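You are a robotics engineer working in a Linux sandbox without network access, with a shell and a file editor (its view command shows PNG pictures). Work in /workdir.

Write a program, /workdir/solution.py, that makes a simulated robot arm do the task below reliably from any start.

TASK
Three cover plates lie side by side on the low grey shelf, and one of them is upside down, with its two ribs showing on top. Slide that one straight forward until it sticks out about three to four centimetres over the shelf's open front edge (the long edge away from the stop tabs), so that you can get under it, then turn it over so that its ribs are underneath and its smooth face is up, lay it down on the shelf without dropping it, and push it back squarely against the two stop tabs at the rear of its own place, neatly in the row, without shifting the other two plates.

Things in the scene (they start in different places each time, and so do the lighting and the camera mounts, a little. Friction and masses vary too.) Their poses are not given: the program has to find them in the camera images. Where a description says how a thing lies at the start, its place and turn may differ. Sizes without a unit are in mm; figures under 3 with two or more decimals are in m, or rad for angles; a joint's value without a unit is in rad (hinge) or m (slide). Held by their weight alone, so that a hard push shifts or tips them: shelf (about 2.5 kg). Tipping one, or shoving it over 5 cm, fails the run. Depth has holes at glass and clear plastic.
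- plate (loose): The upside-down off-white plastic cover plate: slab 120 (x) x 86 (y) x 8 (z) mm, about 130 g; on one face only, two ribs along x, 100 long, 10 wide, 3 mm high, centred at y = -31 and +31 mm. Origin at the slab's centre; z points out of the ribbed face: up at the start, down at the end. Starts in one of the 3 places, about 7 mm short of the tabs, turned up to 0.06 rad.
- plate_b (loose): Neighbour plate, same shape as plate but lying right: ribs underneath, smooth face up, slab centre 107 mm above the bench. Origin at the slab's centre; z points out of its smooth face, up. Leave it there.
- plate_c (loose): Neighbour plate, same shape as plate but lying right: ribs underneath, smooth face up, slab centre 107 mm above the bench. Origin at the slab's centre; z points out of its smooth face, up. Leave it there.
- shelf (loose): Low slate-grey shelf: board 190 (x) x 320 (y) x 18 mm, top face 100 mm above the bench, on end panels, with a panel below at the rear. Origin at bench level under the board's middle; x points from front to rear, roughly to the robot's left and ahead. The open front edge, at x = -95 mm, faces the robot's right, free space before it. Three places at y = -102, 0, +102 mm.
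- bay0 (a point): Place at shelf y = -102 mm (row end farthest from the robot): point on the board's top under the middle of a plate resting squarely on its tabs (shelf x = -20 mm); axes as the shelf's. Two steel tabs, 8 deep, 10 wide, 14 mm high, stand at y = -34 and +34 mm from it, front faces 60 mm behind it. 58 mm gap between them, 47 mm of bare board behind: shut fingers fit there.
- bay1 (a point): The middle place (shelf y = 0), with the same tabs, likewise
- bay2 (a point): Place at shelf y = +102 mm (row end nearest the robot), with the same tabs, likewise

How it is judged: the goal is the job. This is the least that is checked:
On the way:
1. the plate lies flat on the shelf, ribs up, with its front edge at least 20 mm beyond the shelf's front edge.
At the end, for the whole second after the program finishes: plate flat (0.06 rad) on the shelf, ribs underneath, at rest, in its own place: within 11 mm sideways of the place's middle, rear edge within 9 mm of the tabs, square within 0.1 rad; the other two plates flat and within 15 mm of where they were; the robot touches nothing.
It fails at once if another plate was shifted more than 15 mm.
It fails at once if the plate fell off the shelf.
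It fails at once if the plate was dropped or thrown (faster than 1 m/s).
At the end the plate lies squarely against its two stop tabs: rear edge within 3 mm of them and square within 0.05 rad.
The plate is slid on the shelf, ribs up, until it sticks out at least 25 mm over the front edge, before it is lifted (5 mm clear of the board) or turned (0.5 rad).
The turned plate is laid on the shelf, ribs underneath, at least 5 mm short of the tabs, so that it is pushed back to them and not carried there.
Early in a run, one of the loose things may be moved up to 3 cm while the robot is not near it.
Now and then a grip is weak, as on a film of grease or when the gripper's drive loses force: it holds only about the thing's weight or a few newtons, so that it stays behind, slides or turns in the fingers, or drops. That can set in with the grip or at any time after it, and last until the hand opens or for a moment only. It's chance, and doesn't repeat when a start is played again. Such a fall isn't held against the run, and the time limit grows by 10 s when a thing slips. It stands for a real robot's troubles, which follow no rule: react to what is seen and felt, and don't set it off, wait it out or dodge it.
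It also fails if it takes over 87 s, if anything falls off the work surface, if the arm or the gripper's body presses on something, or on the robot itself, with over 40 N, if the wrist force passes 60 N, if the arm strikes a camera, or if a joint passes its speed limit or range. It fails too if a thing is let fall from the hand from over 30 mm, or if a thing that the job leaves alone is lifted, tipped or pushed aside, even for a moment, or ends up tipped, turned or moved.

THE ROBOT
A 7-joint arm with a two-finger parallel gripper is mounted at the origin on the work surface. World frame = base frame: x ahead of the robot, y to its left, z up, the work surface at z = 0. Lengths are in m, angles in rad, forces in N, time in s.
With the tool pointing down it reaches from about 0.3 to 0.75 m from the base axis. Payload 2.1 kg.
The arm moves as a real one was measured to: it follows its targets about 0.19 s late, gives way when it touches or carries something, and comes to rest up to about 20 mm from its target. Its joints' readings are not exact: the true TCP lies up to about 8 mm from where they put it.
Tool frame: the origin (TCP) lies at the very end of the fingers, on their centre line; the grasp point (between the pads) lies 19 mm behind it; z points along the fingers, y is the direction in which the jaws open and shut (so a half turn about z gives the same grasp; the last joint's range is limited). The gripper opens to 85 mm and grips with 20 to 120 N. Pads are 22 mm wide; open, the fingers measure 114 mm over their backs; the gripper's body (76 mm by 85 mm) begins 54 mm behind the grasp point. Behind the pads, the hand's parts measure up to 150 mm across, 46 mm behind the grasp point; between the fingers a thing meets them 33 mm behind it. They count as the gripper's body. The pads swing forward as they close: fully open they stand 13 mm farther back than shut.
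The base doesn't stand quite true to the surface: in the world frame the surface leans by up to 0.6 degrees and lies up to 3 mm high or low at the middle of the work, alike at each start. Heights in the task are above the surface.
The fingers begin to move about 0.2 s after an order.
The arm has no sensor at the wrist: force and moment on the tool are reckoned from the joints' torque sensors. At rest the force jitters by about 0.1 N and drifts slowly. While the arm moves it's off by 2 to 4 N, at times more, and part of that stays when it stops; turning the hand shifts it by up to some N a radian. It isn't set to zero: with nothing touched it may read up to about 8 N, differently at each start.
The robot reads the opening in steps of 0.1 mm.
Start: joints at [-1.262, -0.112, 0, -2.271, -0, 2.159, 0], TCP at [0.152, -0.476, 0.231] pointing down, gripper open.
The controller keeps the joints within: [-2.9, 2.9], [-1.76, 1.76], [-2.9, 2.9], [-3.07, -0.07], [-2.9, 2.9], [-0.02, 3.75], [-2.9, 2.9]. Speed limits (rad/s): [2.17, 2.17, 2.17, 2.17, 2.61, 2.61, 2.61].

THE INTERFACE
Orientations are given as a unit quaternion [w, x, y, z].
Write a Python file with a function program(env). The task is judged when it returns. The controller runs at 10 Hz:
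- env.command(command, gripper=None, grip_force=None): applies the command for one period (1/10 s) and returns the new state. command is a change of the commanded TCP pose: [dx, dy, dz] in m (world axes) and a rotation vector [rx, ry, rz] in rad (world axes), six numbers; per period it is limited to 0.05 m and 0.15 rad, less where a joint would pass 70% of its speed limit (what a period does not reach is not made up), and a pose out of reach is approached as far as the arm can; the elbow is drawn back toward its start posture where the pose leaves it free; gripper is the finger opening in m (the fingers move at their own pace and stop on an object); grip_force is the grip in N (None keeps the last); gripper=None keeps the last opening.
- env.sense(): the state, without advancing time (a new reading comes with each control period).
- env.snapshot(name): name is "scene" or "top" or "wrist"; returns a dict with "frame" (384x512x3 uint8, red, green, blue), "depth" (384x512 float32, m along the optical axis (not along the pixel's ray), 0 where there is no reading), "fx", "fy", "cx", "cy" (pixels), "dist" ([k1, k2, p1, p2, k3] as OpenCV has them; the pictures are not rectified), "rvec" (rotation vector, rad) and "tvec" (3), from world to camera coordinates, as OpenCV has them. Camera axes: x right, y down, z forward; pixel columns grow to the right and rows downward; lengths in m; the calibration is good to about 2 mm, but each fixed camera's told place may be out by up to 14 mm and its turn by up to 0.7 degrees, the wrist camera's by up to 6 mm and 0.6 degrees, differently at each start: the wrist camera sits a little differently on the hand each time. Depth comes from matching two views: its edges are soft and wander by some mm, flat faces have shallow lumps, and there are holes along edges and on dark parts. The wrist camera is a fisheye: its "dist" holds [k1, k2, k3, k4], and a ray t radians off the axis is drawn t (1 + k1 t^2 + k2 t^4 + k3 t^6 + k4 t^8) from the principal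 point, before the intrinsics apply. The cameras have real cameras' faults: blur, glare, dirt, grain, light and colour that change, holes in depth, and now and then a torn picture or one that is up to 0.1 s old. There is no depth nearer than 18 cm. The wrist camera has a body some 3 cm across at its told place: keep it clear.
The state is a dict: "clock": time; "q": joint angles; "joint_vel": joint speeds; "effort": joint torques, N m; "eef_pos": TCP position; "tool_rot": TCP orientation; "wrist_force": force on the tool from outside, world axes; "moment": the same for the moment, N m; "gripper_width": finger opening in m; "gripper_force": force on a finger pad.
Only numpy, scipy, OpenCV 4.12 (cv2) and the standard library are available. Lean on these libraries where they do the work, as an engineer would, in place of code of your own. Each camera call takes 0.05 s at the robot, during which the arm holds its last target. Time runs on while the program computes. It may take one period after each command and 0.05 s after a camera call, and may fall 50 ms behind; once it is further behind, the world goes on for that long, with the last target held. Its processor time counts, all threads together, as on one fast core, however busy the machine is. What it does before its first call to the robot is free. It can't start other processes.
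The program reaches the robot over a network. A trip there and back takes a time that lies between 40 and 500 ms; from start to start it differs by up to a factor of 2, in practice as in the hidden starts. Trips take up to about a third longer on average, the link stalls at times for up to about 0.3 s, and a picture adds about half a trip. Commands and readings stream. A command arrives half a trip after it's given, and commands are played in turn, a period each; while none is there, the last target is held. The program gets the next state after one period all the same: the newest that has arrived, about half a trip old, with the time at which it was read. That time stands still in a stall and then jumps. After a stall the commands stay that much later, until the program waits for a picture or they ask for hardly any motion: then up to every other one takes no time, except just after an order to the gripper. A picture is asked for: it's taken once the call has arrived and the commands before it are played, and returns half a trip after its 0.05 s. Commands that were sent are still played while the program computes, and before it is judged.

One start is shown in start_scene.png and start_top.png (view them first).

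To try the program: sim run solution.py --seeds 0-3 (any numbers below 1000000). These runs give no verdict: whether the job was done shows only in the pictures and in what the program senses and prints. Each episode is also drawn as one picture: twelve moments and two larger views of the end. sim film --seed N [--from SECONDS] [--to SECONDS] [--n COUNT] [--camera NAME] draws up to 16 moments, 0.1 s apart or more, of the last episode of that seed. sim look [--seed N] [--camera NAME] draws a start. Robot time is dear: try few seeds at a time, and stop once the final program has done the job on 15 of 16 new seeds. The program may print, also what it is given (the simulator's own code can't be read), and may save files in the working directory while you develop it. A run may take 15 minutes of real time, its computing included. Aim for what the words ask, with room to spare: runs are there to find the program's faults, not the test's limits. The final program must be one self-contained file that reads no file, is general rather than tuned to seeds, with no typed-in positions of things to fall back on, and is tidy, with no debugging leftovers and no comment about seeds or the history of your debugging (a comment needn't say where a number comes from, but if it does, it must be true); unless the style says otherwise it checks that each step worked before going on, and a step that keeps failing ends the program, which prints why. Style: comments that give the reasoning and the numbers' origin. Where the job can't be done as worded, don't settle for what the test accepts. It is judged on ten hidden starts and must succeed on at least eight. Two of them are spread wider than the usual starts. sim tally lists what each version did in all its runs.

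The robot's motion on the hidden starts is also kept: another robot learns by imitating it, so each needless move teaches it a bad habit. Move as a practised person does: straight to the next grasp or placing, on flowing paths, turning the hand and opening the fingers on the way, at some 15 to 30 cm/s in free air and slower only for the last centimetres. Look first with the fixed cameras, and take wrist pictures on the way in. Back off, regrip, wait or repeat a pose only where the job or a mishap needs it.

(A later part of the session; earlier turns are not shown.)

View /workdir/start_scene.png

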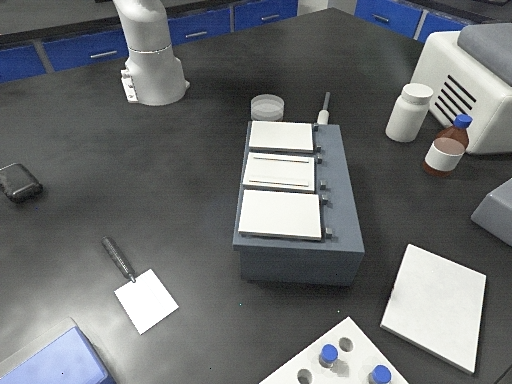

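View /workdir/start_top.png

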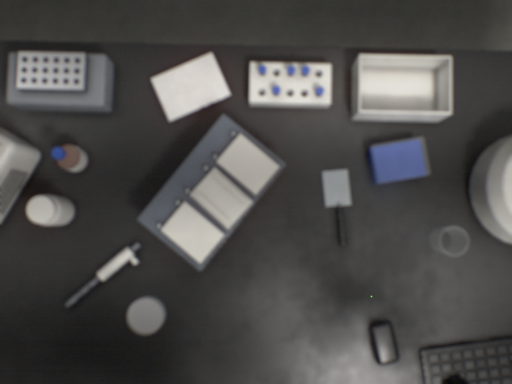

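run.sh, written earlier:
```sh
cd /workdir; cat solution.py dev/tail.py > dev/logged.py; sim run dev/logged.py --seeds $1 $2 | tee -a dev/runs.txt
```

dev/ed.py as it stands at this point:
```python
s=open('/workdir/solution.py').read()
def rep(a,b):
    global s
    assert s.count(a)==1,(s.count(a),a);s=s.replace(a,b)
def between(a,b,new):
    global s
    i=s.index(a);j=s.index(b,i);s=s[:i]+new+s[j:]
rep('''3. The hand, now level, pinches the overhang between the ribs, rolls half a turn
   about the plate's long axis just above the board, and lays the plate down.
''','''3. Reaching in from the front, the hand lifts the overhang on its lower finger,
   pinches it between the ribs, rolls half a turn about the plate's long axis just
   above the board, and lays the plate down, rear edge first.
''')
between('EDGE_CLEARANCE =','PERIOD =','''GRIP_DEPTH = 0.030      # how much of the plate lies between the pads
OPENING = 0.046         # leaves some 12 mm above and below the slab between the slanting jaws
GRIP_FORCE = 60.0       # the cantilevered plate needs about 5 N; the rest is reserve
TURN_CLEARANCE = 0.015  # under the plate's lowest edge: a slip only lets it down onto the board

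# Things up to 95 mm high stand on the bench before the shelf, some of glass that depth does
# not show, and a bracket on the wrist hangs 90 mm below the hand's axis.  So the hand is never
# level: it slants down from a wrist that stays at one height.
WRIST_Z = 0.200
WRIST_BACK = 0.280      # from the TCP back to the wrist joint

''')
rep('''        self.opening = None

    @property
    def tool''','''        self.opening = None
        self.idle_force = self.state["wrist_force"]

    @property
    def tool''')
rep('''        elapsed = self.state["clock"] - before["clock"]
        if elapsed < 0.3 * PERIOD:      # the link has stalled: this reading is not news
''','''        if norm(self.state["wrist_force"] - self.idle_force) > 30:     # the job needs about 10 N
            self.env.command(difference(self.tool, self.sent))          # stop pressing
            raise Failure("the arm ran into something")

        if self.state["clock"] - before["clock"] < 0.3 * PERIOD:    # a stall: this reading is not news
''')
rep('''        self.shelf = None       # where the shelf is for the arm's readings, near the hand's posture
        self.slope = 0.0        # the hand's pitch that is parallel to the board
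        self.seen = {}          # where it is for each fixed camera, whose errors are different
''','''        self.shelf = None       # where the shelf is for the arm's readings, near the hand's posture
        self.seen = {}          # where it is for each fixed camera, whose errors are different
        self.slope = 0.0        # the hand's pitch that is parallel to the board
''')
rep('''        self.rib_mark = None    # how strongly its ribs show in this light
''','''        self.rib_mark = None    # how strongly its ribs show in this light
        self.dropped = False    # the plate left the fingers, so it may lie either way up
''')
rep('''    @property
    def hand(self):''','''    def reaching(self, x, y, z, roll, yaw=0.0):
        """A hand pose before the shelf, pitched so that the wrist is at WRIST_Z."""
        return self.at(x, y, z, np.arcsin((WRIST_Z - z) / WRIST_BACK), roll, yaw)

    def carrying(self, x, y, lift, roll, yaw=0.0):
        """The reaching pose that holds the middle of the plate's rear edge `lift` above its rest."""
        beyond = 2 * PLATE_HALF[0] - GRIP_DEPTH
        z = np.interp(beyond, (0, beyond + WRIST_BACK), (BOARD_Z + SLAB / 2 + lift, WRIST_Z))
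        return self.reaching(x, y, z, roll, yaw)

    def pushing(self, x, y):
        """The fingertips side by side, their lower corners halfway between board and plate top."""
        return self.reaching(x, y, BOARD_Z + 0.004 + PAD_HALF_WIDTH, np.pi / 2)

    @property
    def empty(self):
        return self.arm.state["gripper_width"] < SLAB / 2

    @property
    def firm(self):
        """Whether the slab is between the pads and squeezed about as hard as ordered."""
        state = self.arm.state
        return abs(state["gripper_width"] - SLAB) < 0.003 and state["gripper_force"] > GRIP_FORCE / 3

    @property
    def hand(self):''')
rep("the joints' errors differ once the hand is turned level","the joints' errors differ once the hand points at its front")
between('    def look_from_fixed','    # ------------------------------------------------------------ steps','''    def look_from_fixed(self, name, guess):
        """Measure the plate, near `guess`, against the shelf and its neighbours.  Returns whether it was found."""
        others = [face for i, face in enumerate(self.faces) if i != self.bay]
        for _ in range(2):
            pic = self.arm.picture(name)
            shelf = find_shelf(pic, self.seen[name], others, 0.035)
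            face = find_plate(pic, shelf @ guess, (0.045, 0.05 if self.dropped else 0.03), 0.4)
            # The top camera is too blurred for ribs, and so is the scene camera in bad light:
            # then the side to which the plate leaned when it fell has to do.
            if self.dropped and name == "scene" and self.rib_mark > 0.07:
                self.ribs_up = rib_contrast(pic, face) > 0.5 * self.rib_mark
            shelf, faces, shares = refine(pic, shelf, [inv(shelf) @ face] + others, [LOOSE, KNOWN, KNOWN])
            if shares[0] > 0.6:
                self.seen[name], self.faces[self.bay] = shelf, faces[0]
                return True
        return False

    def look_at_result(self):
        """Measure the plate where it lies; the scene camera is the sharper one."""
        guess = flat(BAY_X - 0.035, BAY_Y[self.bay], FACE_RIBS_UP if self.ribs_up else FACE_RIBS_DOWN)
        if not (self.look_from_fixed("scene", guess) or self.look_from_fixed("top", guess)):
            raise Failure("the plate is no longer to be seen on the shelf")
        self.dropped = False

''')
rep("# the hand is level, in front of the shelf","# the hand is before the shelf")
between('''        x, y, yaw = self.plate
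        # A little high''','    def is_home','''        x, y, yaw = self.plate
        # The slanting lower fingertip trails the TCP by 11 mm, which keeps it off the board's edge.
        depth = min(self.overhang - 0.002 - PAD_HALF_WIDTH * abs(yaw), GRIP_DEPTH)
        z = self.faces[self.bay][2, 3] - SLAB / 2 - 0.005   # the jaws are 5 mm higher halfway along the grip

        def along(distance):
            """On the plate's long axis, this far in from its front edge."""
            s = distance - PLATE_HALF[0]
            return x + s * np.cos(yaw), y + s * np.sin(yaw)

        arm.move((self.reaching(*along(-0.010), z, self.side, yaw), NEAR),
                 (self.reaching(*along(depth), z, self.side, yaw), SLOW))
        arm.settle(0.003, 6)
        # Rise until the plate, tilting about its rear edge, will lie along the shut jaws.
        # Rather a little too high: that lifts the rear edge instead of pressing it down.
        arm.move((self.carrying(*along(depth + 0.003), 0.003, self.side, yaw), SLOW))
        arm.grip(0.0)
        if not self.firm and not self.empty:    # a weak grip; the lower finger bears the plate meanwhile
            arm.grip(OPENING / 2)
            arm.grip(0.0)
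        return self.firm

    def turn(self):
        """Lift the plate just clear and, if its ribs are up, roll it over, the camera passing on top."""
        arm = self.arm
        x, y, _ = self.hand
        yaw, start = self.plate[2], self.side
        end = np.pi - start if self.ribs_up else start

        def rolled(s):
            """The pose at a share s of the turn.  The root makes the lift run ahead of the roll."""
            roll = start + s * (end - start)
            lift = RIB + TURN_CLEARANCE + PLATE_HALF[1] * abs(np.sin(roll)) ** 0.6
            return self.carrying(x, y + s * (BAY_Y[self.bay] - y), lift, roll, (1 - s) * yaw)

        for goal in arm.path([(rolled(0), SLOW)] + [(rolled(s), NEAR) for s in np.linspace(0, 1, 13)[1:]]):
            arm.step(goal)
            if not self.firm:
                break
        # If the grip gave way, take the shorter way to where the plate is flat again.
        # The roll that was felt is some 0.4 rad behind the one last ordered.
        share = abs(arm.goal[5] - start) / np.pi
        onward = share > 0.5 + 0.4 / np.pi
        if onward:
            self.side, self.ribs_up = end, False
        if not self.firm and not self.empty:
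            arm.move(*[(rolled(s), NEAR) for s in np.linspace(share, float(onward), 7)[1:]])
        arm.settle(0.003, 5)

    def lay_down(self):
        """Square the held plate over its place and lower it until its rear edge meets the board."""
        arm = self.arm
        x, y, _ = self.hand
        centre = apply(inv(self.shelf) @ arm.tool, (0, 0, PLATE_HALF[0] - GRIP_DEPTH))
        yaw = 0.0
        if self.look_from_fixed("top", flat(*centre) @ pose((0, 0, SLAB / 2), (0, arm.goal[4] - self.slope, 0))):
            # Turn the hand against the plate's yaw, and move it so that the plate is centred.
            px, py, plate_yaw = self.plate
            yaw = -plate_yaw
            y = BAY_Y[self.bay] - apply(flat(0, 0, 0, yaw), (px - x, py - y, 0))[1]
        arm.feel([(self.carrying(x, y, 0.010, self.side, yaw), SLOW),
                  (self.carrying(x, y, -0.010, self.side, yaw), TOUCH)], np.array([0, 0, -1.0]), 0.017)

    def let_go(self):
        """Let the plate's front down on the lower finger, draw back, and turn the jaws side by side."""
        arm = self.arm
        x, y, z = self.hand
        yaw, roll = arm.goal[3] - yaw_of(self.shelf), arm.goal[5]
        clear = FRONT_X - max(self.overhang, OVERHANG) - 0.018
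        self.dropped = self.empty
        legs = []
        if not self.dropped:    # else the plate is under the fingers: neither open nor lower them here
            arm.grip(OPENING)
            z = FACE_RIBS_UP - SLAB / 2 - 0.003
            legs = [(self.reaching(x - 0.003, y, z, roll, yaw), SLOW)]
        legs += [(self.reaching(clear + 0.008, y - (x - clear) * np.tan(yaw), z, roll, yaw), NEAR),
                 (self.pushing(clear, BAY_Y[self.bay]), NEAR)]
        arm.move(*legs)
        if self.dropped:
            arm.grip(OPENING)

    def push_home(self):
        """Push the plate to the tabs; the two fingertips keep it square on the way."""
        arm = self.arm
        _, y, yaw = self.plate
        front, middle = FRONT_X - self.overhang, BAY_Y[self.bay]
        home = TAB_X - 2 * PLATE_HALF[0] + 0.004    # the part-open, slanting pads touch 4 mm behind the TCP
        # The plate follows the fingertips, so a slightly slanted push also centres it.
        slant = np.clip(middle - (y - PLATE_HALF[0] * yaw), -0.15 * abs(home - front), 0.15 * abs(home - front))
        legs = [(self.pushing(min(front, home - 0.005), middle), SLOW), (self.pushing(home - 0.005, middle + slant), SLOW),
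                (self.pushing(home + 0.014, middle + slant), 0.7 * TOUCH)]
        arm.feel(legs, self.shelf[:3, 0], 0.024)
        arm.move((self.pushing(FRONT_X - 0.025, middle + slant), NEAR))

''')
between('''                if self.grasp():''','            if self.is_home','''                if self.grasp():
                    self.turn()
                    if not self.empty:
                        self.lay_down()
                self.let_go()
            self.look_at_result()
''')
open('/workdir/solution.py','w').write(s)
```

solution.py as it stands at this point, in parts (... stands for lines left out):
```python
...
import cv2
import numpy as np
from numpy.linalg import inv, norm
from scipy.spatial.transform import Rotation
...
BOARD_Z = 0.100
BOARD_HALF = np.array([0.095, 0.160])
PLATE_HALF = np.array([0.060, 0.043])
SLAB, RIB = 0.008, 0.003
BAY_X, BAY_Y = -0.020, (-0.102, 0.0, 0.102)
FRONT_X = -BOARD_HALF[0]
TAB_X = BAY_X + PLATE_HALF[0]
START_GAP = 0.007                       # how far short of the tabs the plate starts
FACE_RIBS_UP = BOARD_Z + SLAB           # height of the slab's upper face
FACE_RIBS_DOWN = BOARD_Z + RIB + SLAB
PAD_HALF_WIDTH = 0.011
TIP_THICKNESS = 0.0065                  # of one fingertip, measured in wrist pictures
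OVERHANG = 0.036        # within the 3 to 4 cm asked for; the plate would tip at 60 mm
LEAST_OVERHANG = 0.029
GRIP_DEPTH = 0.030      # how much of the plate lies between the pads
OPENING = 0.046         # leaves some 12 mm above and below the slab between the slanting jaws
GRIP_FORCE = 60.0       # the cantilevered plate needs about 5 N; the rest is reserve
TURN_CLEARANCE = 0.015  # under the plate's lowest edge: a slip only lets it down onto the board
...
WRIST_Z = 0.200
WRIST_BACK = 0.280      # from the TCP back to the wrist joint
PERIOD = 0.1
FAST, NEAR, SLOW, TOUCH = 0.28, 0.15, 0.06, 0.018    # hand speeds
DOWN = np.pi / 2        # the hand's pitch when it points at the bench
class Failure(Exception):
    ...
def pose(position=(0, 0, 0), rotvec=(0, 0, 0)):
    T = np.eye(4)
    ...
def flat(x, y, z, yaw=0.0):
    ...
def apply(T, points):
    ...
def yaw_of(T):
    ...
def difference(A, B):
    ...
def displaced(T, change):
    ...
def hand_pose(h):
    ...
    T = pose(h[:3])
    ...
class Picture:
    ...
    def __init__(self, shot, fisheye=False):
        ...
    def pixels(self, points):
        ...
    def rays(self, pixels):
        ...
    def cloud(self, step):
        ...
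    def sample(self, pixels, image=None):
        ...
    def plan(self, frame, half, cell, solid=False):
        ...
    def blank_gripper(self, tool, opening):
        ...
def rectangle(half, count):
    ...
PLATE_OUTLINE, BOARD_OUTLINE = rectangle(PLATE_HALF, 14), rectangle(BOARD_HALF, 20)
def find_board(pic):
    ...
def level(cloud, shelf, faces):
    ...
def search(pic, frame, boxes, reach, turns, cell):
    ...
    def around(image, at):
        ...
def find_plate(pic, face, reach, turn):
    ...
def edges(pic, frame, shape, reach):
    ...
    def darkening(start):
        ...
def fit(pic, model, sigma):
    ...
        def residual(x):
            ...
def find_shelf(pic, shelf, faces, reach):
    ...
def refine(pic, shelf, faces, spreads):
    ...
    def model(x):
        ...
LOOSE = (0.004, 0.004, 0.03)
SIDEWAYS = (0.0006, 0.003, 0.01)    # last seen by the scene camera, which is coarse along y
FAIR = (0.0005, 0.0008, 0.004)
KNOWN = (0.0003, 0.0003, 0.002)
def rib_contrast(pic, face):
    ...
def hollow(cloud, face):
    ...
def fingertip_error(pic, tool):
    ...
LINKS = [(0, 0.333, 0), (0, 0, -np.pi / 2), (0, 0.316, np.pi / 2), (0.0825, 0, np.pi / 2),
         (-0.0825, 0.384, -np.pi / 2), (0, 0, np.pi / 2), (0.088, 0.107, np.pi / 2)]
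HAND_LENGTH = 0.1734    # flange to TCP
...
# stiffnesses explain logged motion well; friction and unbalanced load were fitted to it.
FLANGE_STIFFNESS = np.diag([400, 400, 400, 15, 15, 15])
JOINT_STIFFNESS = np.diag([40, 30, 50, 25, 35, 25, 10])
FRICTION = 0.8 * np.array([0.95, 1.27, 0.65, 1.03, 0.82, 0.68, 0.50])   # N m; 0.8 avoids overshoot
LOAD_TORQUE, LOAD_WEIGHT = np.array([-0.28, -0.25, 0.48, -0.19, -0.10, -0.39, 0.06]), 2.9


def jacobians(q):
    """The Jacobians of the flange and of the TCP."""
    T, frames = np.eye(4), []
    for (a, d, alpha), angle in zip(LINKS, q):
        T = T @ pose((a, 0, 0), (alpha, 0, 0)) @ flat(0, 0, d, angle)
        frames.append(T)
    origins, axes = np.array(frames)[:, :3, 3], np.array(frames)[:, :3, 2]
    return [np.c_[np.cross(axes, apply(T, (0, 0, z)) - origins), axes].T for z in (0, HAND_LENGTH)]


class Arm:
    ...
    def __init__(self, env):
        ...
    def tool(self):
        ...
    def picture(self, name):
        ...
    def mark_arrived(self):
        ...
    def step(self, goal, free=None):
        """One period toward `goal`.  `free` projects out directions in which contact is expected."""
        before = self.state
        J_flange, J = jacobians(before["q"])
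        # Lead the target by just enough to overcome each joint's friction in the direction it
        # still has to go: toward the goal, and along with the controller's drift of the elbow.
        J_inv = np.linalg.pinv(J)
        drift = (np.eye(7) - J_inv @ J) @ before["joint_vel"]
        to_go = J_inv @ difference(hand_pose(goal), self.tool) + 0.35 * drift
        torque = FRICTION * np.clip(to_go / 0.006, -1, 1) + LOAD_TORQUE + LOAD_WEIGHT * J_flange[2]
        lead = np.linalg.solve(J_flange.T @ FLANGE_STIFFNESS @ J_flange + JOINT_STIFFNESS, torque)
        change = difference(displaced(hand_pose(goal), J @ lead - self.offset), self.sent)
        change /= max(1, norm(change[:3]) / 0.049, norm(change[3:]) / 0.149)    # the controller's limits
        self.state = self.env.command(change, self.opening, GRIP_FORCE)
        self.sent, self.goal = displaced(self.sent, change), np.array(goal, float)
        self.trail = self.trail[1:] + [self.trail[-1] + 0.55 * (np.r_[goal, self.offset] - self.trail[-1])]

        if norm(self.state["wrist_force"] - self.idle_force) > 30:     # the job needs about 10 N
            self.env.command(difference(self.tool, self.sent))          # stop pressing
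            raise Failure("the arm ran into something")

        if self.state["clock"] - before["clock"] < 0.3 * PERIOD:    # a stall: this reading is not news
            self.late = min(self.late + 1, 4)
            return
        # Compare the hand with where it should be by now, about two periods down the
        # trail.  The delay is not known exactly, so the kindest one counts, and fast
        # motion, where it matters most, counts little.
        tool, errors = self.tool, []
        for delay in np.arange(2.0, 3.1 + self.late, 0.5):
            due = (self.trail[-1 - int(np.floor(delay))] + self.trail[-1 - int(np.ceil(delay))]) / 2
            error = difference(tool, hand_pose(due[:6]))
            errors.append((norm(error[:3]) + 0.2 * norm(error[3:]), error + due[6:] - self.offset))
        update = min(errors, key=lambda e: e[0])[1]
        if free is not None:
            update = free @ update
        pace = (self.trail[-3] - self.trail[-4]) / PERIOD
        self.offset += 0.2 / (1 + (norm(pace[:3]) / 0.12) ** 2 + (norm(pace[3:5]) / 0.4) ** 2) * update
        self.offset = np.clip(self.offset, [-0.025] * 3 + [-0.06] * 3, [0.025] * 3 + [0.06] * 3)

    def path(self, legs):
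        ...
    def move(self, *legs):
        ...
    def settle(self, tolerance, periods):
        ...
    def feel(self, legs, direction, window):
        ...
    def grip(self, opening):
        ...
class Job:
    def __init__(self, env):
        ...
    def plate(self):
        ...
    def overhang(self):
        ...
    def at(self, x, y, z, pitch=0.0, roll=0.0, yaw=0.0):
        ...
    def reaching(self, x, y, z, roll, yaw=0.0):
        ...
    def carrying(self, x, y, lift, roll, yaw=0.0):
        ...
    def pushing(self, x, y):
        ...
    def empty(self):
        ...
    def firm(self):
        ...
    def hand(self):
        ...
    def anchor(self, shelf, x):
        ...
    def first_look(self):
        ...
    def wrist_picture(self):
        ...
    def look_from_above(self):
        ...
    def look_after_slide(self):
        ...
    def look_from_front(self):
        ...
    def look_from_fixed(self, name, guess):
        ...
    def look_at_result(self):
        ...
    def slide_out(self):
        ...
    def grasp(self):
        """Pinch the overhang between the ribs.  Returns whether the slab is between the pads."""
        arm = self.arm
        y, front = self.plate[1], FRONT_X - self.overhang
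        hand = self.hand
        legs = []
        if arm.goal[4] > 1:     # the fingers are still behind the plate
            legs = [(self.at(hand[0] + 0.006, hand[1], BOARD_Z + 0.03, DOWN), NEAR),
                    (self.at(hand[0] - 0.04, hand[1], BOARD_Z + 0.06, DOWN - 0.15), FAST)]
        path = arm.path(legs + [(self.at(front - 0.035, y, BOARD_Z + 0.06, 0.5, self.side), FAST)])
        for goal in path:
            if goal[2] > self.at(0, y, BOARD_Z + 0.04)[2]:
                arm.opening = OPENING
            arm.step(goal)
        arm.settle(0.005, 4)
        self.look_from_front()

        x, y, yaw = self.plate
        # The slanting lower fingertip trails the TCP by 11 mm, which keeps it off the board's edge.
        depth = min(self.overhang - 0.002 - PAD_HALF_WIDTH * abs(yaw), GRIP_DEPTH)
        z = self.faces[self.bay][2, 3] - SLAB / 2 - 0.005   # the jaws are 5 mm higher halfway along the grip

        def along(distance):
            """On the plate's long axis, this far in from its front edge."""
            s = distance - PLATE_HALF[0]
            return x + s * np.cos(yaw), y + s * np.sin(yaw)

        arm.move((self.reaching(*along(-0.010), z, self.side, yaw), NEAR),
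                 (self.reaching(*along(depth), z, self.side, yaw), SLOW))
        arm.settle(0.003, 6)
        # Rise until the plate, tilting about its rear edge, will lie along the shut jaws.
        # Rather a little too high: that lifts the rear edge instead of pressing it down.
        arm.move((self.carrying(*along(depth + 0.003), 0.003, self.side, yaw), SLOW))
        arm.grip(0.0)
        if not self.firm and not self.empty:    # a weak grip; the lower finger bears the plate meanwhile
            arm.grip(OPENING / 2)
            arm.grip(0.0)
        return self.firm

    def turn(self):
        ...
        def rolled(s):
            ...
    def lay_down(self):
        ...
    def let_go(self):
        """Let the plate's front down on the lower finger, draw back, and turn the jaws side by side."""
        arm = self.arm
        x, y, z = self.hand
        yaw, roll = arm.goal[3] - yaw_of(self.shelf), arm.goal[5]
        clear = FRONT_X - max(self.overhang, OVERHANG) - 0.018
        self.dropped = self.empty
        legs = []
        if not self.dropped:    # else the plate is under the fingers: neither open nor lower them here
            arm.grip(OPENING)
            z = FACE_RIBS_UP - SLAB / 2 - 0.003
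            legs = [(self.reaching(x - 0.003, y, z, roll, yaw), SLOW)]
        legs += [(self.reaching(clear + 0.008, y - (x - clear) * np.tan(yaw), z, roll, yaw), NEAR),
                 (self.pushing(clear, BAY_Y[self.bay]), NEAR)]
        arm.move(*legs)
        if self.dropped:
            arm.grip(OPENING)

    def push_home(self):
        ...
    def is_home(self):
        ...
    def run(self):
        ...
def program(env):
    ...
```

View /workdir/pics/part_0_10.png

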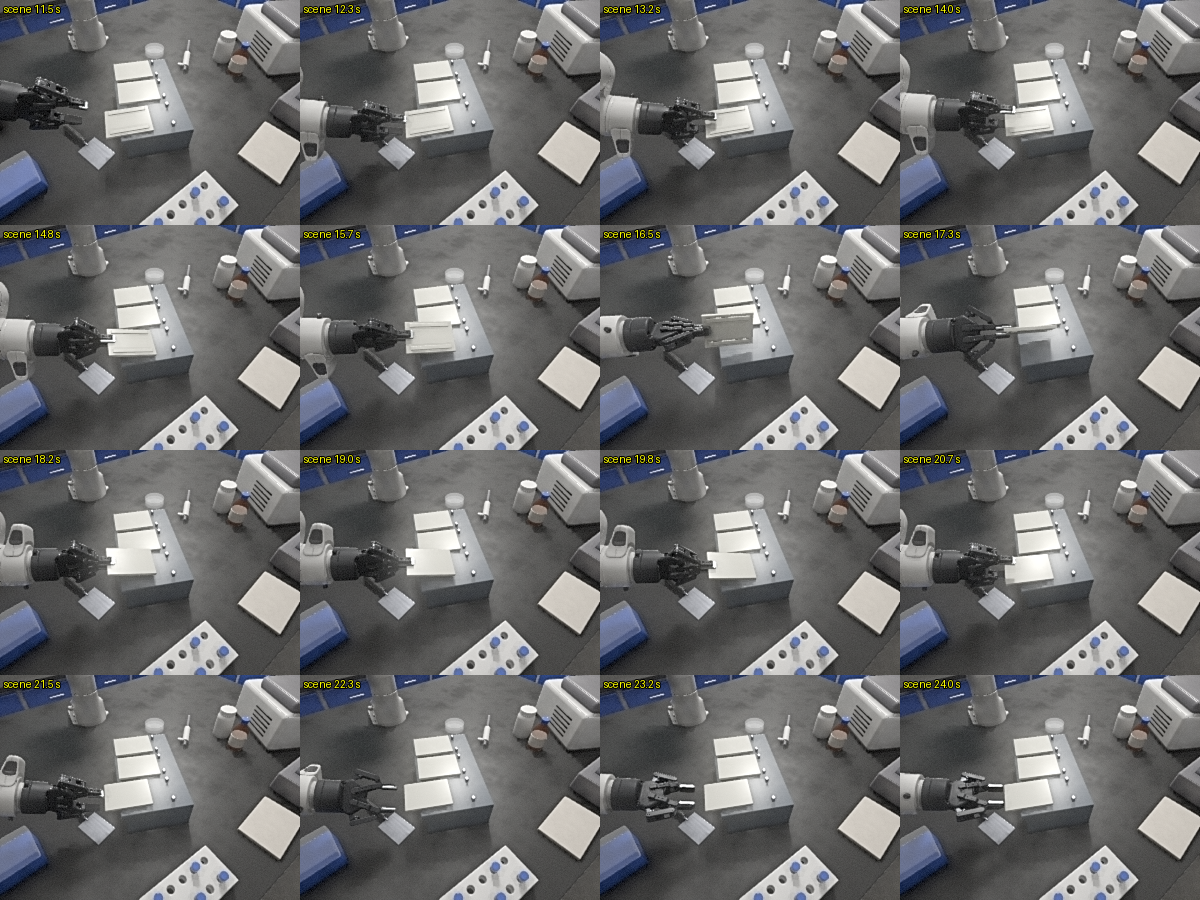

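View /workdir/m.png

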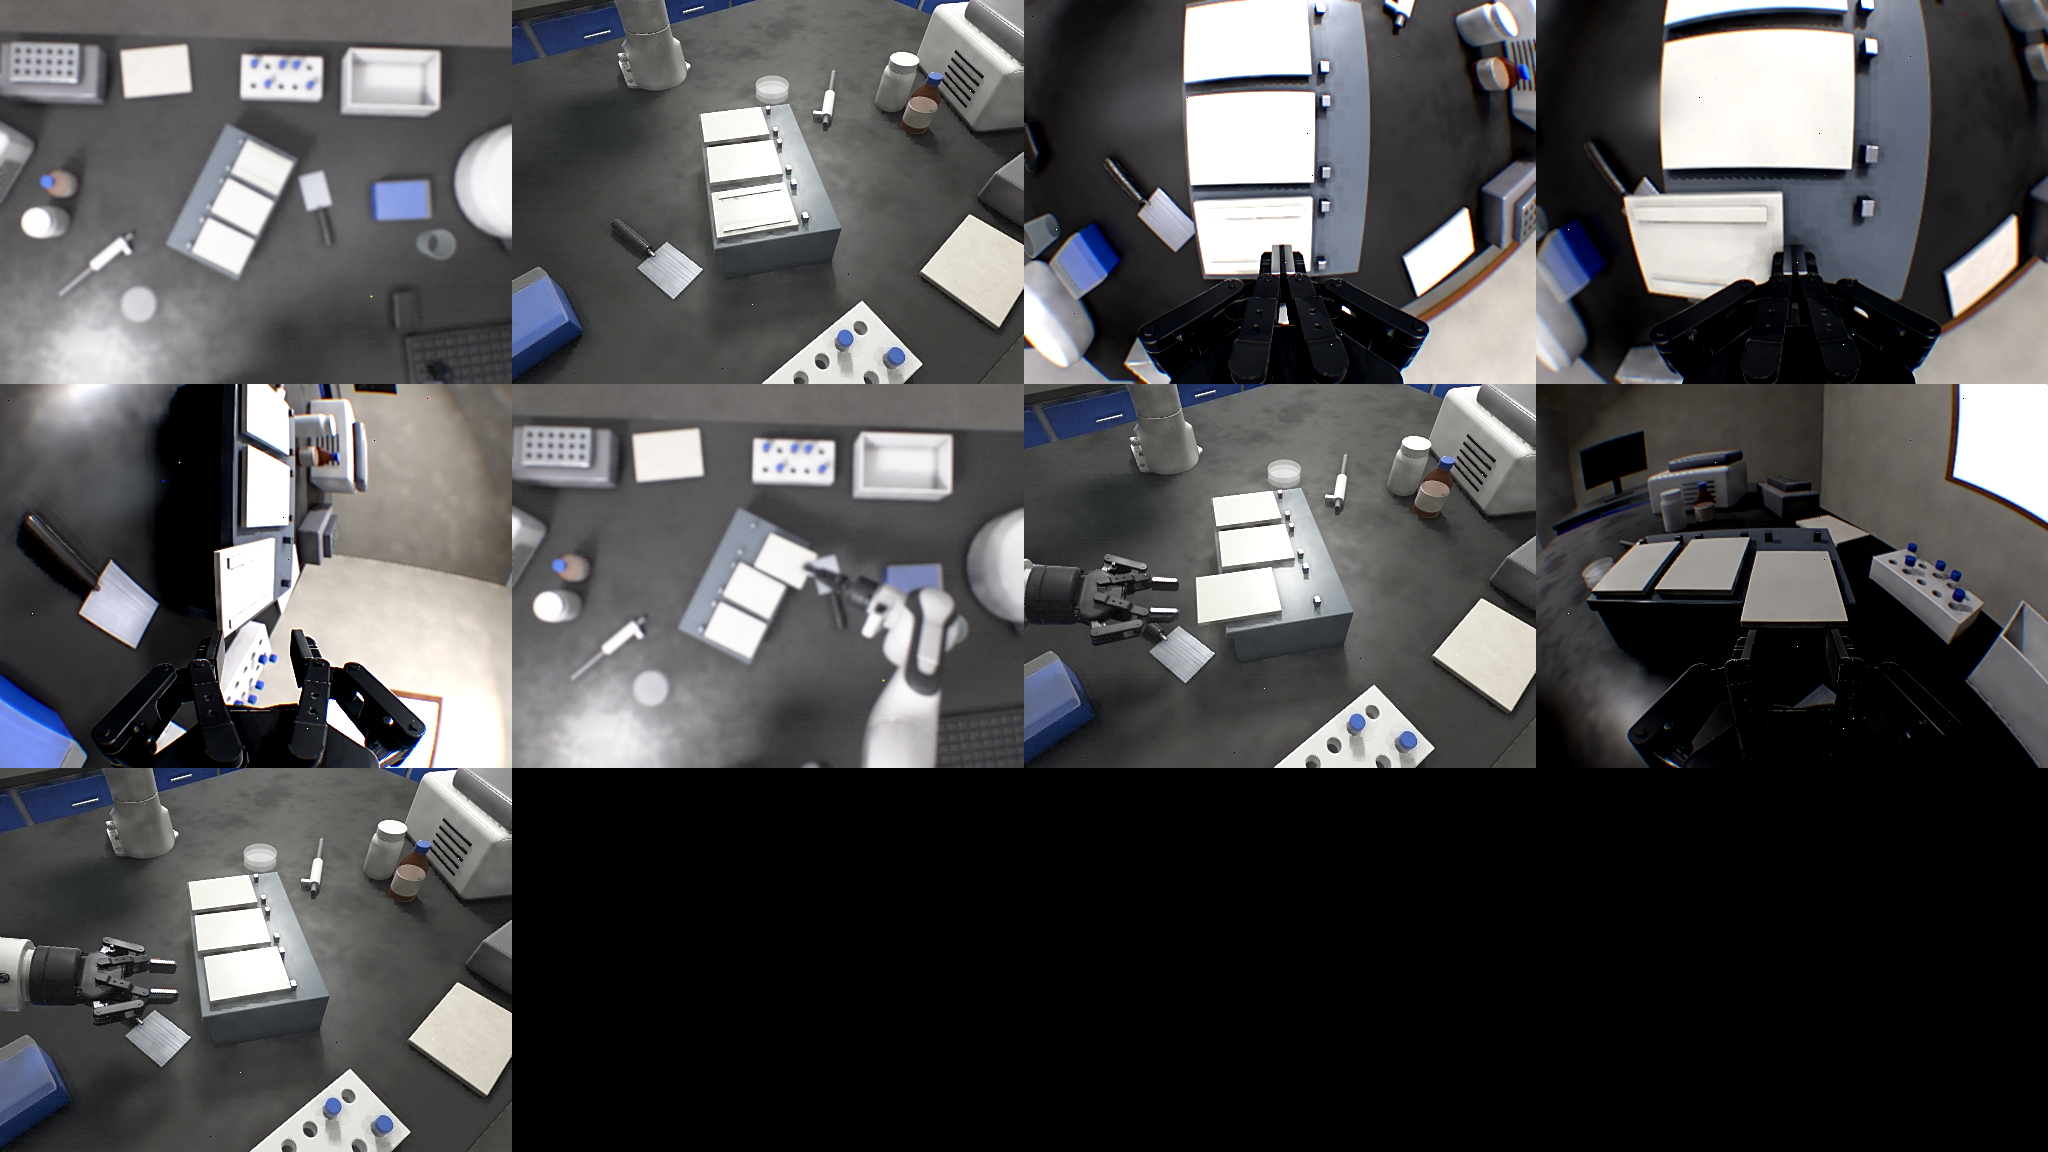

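```bash
cd /workdir; cat > dev/ed2.py <<'E'
exec(open('/workdir/dev/ed.py').read().split("rep('''3. The")[0])
between('''        arm.move((self.reaching(*along(-0.010)''','''        arm.grip(0.0)
        if not self.firm and''','''        # Go in, then rise until the plate, tilting about its rear edge, will lie along the shut
        # jaws.  Rather a little too high: that lifts the rear edge instead of pressing it down.
        path = arm.path([(self.reaching(*along(-0.010), z, self.side, yaw), NEAR),
                         (self.reaching(*along(depth), z, self.side, yaw), SLOW),
                         (self.carrying(*along(depth + 0.003), 0.003, self.side, yaw), SLOW)])
        for goal in path[:-1]:
            arm.step(goal)
        arm.goal = path[-1]
''')
rep('''            arm.grip(OPENING)
            z = FACE_RIBS_UP''','''            arm.opening = OPENING   # the fingers answer sooner than the arm
            z = FACE_RIBS_UP''')
rep("[-0.025] * 3 + [-0.06] * 3, [0.025] * 3 + [0.06] * 3)","-MOST_OFFSET, MOST_OFFSET)")
rep('''

def jacobians''','''MOST_OFFSET = np.array([0.04] * 3 + [0.12] * 3)     # twice the arm's stated standing error


def jacobians''')
rep('''        for goal in path[:-1]:
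            arm.step(goal)
        arm.goal = path[-1]
''','''        arm.move(*legs)
''')
rep('''        path = arm.path([(self.reaching(*along(-0.010), z, self.side, yaw), NEAR),
                         (self.reaching(*along(depth), z, self.side, yaw), SLOW),
                         (self.carrying(*along(depth + 0.003), 0.003, self.side, yaw), SLOW)])
        arm.move(*legs)
''','''        arm.move((self.reaching(*along(-0.010), z, self.side, yaw), NEAR),
                 (self.reaching(*along(depth), z, self.side, yaw), SLOW),
                 (self.carrying(*along(depth + 0.003), 0.003, self.side, yaw), SLOW))
''')
open('/workdir/solution.py','w').write(s)
E
python3 dev/ed2.py
cat > dev/fault.py <<'E'

# fault injection: (roll at which it starts, forced opening, periods it lasts, fake the force reading)
_cmd=_Env.command
def _fcmd(s,c,g=None,f=None):
    roll,width,n,fake=FAULT
    if not hasattr(s,'left') and s.tag=='turn' and s.job.arm.goal[5]>roll: s.left=n;print('FAULT')
    on=getattr(s,'left',0)>0 and g==0
    if hasattr(s,'left'): s.left=s.left-1 if g==0 else 0
    st=_cmd(s,c,width if on else g,f)
    if fake and on: st=dict(st,gripper_force=60,gripper_width=min(st['gripper_width'],.008))
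    return st
_Env.command=_fcmd
E
cat > dev/frun.sh <<'E'
cd /workdir; (cat solution.py dev/tail.py dev/fault.py; echo "FAULT=($2)") > dev/faulty.py; echo "FAULT $2" >> dev/runs.txt; sim run dev/faulty.py --seeds $1 | tee -a dev/runs.txt
E
sh dev/frun.sh 9 "0.9,0.0082,99,False"; sh dev/frun.sh 12 "0.6,0.0082,99,True"
```

```text
seed 9: ran (40.5 s, 0.58 s of it while the program computed)
  peaks (forces smoothed over 0.04 s; joint_speed as a share of its limit): {'wrist_N': 9.26, 'joint_speed': 0.49}
  printed:
    0.5 first_look bay 1 S (539.4 26.9 1.2 1.168) P (-25.4 1.6 108.0 0.050) up [1. 1. 1.] 
    3.8 look_from_above bay 1 S (553.8 18.0 0.5 1.182) P (-26.0 2.7 108.0 0.052) up [1. 1.] [ 3.2  2.8 -0.6]
    6.1    feel True [ 51.3   3.5 101.4] w -0.0 f 2.9
    8.3 look_after_slide bay 1 S (553.0 18.2 1.9 1.182) P (-70.0 8.3 108.0 -0.004) up [1. 1.] [3.3 3.2 1. ]
    11.2 look_from_front bay 1 S (539.4 20.0 -5.0 1.190) P (-70.2 8.3 108.0 -0.006) up [0.21 1.   1.  ] 
    13.9    grip None [-98.1   7.4 130.2] w 6.7 f 60.9
    FAULT
    17.8 look_from_fixed bay 1 S (539.4 20.0 -5.0 1.190) P (-65.9 -8.5 137.7 -0.148) up [0.89 0.84 1.  ] 
    19.4    feel True [-96.9  11.7 127. ] w 8.3 f 8.6
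    22.1 look_from_fixed bay 1 S (539.4 20.0 -5.0 1.190) P (-72.8 -1.2 108.0 0.013) up [1. 1. 1.] 
    22.3 look_from_front bay 1 S (543.5 23.4 -3.6 1.185) P (-72.8 -0.5 108.0 0.015) up [0.84 1.   0.98] 
    24.7 look_from_front bay 1 S (540.1 20.9 -5.2 1.194) P (-72.8 0.1 108.0 0.013) up [0.25 1.   1.  ] 
    27.6    grip None [-101.2    0.5  129.3] w 6.8 f 58.9
    31.4 look_from_fixed bay 1 S (540.1 20.9 -5.2 1.194) P (-64.9 3.8 139.1 0.019) dn [0.95 1.   0.98] 
    32.6    feel True [-99.9  -3.  129.6] w 6.8 f 59.1
    35.3 look_from_fixed bay 1 S (540.1 20.9 -5.2 1.194) P (-76.9 1.6 111.0 -0.007) dn [1. 1. 1.] 
    35.5 look_from_front bay 1 S (543.8 23.2 -3.6 1.184) P (-76.9 2.2 111.0 -0.009) dn [0.84 1.   0.98] 
    38.0    feel True [-75.4  -3.  115.7] w 46.0 f 1.9
    39.1 look_from_fixed bay 1 S (543.8 23.2 -3.6 1.184) P (-18.9 0.9 111.0 0.004) dn [1. 1. 1.] 
    The plate lies ribs down against its tabs.
    /workdir/data/r_220638_844.pkl
seed 9 drawn, picture: /workdir/pics/film_50_9.png
1 run
seed 12: ran (32.66 s, 0.34 s of it while the program computed)
  peaks (forces smoothed over 0.04 s; joint_speed as a share of its limit): {'wrist_N': 9.15, 'joint_speed': 0.5}
  printed:
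    0.7 first_look bay 1 S (575.1 55.6 -11.7 0.960) P (-27.5 -0.8 108.0 -0.054) up [1. 1. 1.] 
    4.4 look_from_above bay 1 S (579.2 48.1 2.2 0.971) P (-27.6 -1.6 108.0 -0.048) up [1. 1.] [ 1.   2.2 -0.4]
    6.7    feel True [50.6 -3.4 99.8] w -0.0 f 2.8
    8.7 look_after_slide bay 1 S (579.3 48.1 2.0 0.971) P (-71.2 -2.2 108.0 -0.003) up [0.88 1.  ] [ 0.9  2.2 -0.6]
    11.6 look_from_front bay 1 S (566.8 51.4 -4.9 0.973) P (-70.9 -2.2 108.0 -0.002) up [0.54 1.   1.  ] 
    14.5    grip None [-98.5  -4.1 131.5] w 6.6 f 61.2
    FAULT
    18.5 look_from_fixed bay 1 S (566.8 51.4 -4.9 0.973) P (-67.7 21.2 138.1 0.282) dn [0.95 1.   0.48] 
    20.0    feel True [-97.2 -10.8 130.2] w 8.0 f 60.0
    22.8 look_from_fixed bay 1 S (566.8 51.4 -4.9 0.973) P (-73.2 -4.2 111.0 0.003) dn [0.98 1.   0.8 ] 
    23.1 look_from_front bay 1 S (563.6 54.8 0.2 0.991) P (-73.2 -5.4 111.0 0.003) dn [1.   1.   0.75] 
    26.2    feel True [-67.4   5.2 116.2] w 46.0 f 2.3
    27.3 look_from_fixed bay 1 S (563.6 54.8 0.2 0.991) P (-38.7 6.0 111.0 0.098) dn [1.   1.   0.79] 
    27.6 look_from_front bay 1 S (565.1 54.8 0.6 0.988) P (-38.6 5.5 111.0 0.101) dn [1.   1.   0.71] 
    30.0    feel True [-69.4   1.6 115.3] w 46.0 f 1.3
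    31.2 look_from_fixed bay 1 S (565.1 54.8 0.6 0.988) P (-19.7 -0.9 111.0 -0.003) dn [1.   1.   0.73] 
    The plate lies ribs down against its tabs.
    /workdir/data/r_220670_419.pkl
seed 12 drawn, picture: /workdir/pics/film_51_12.png
1 run
```

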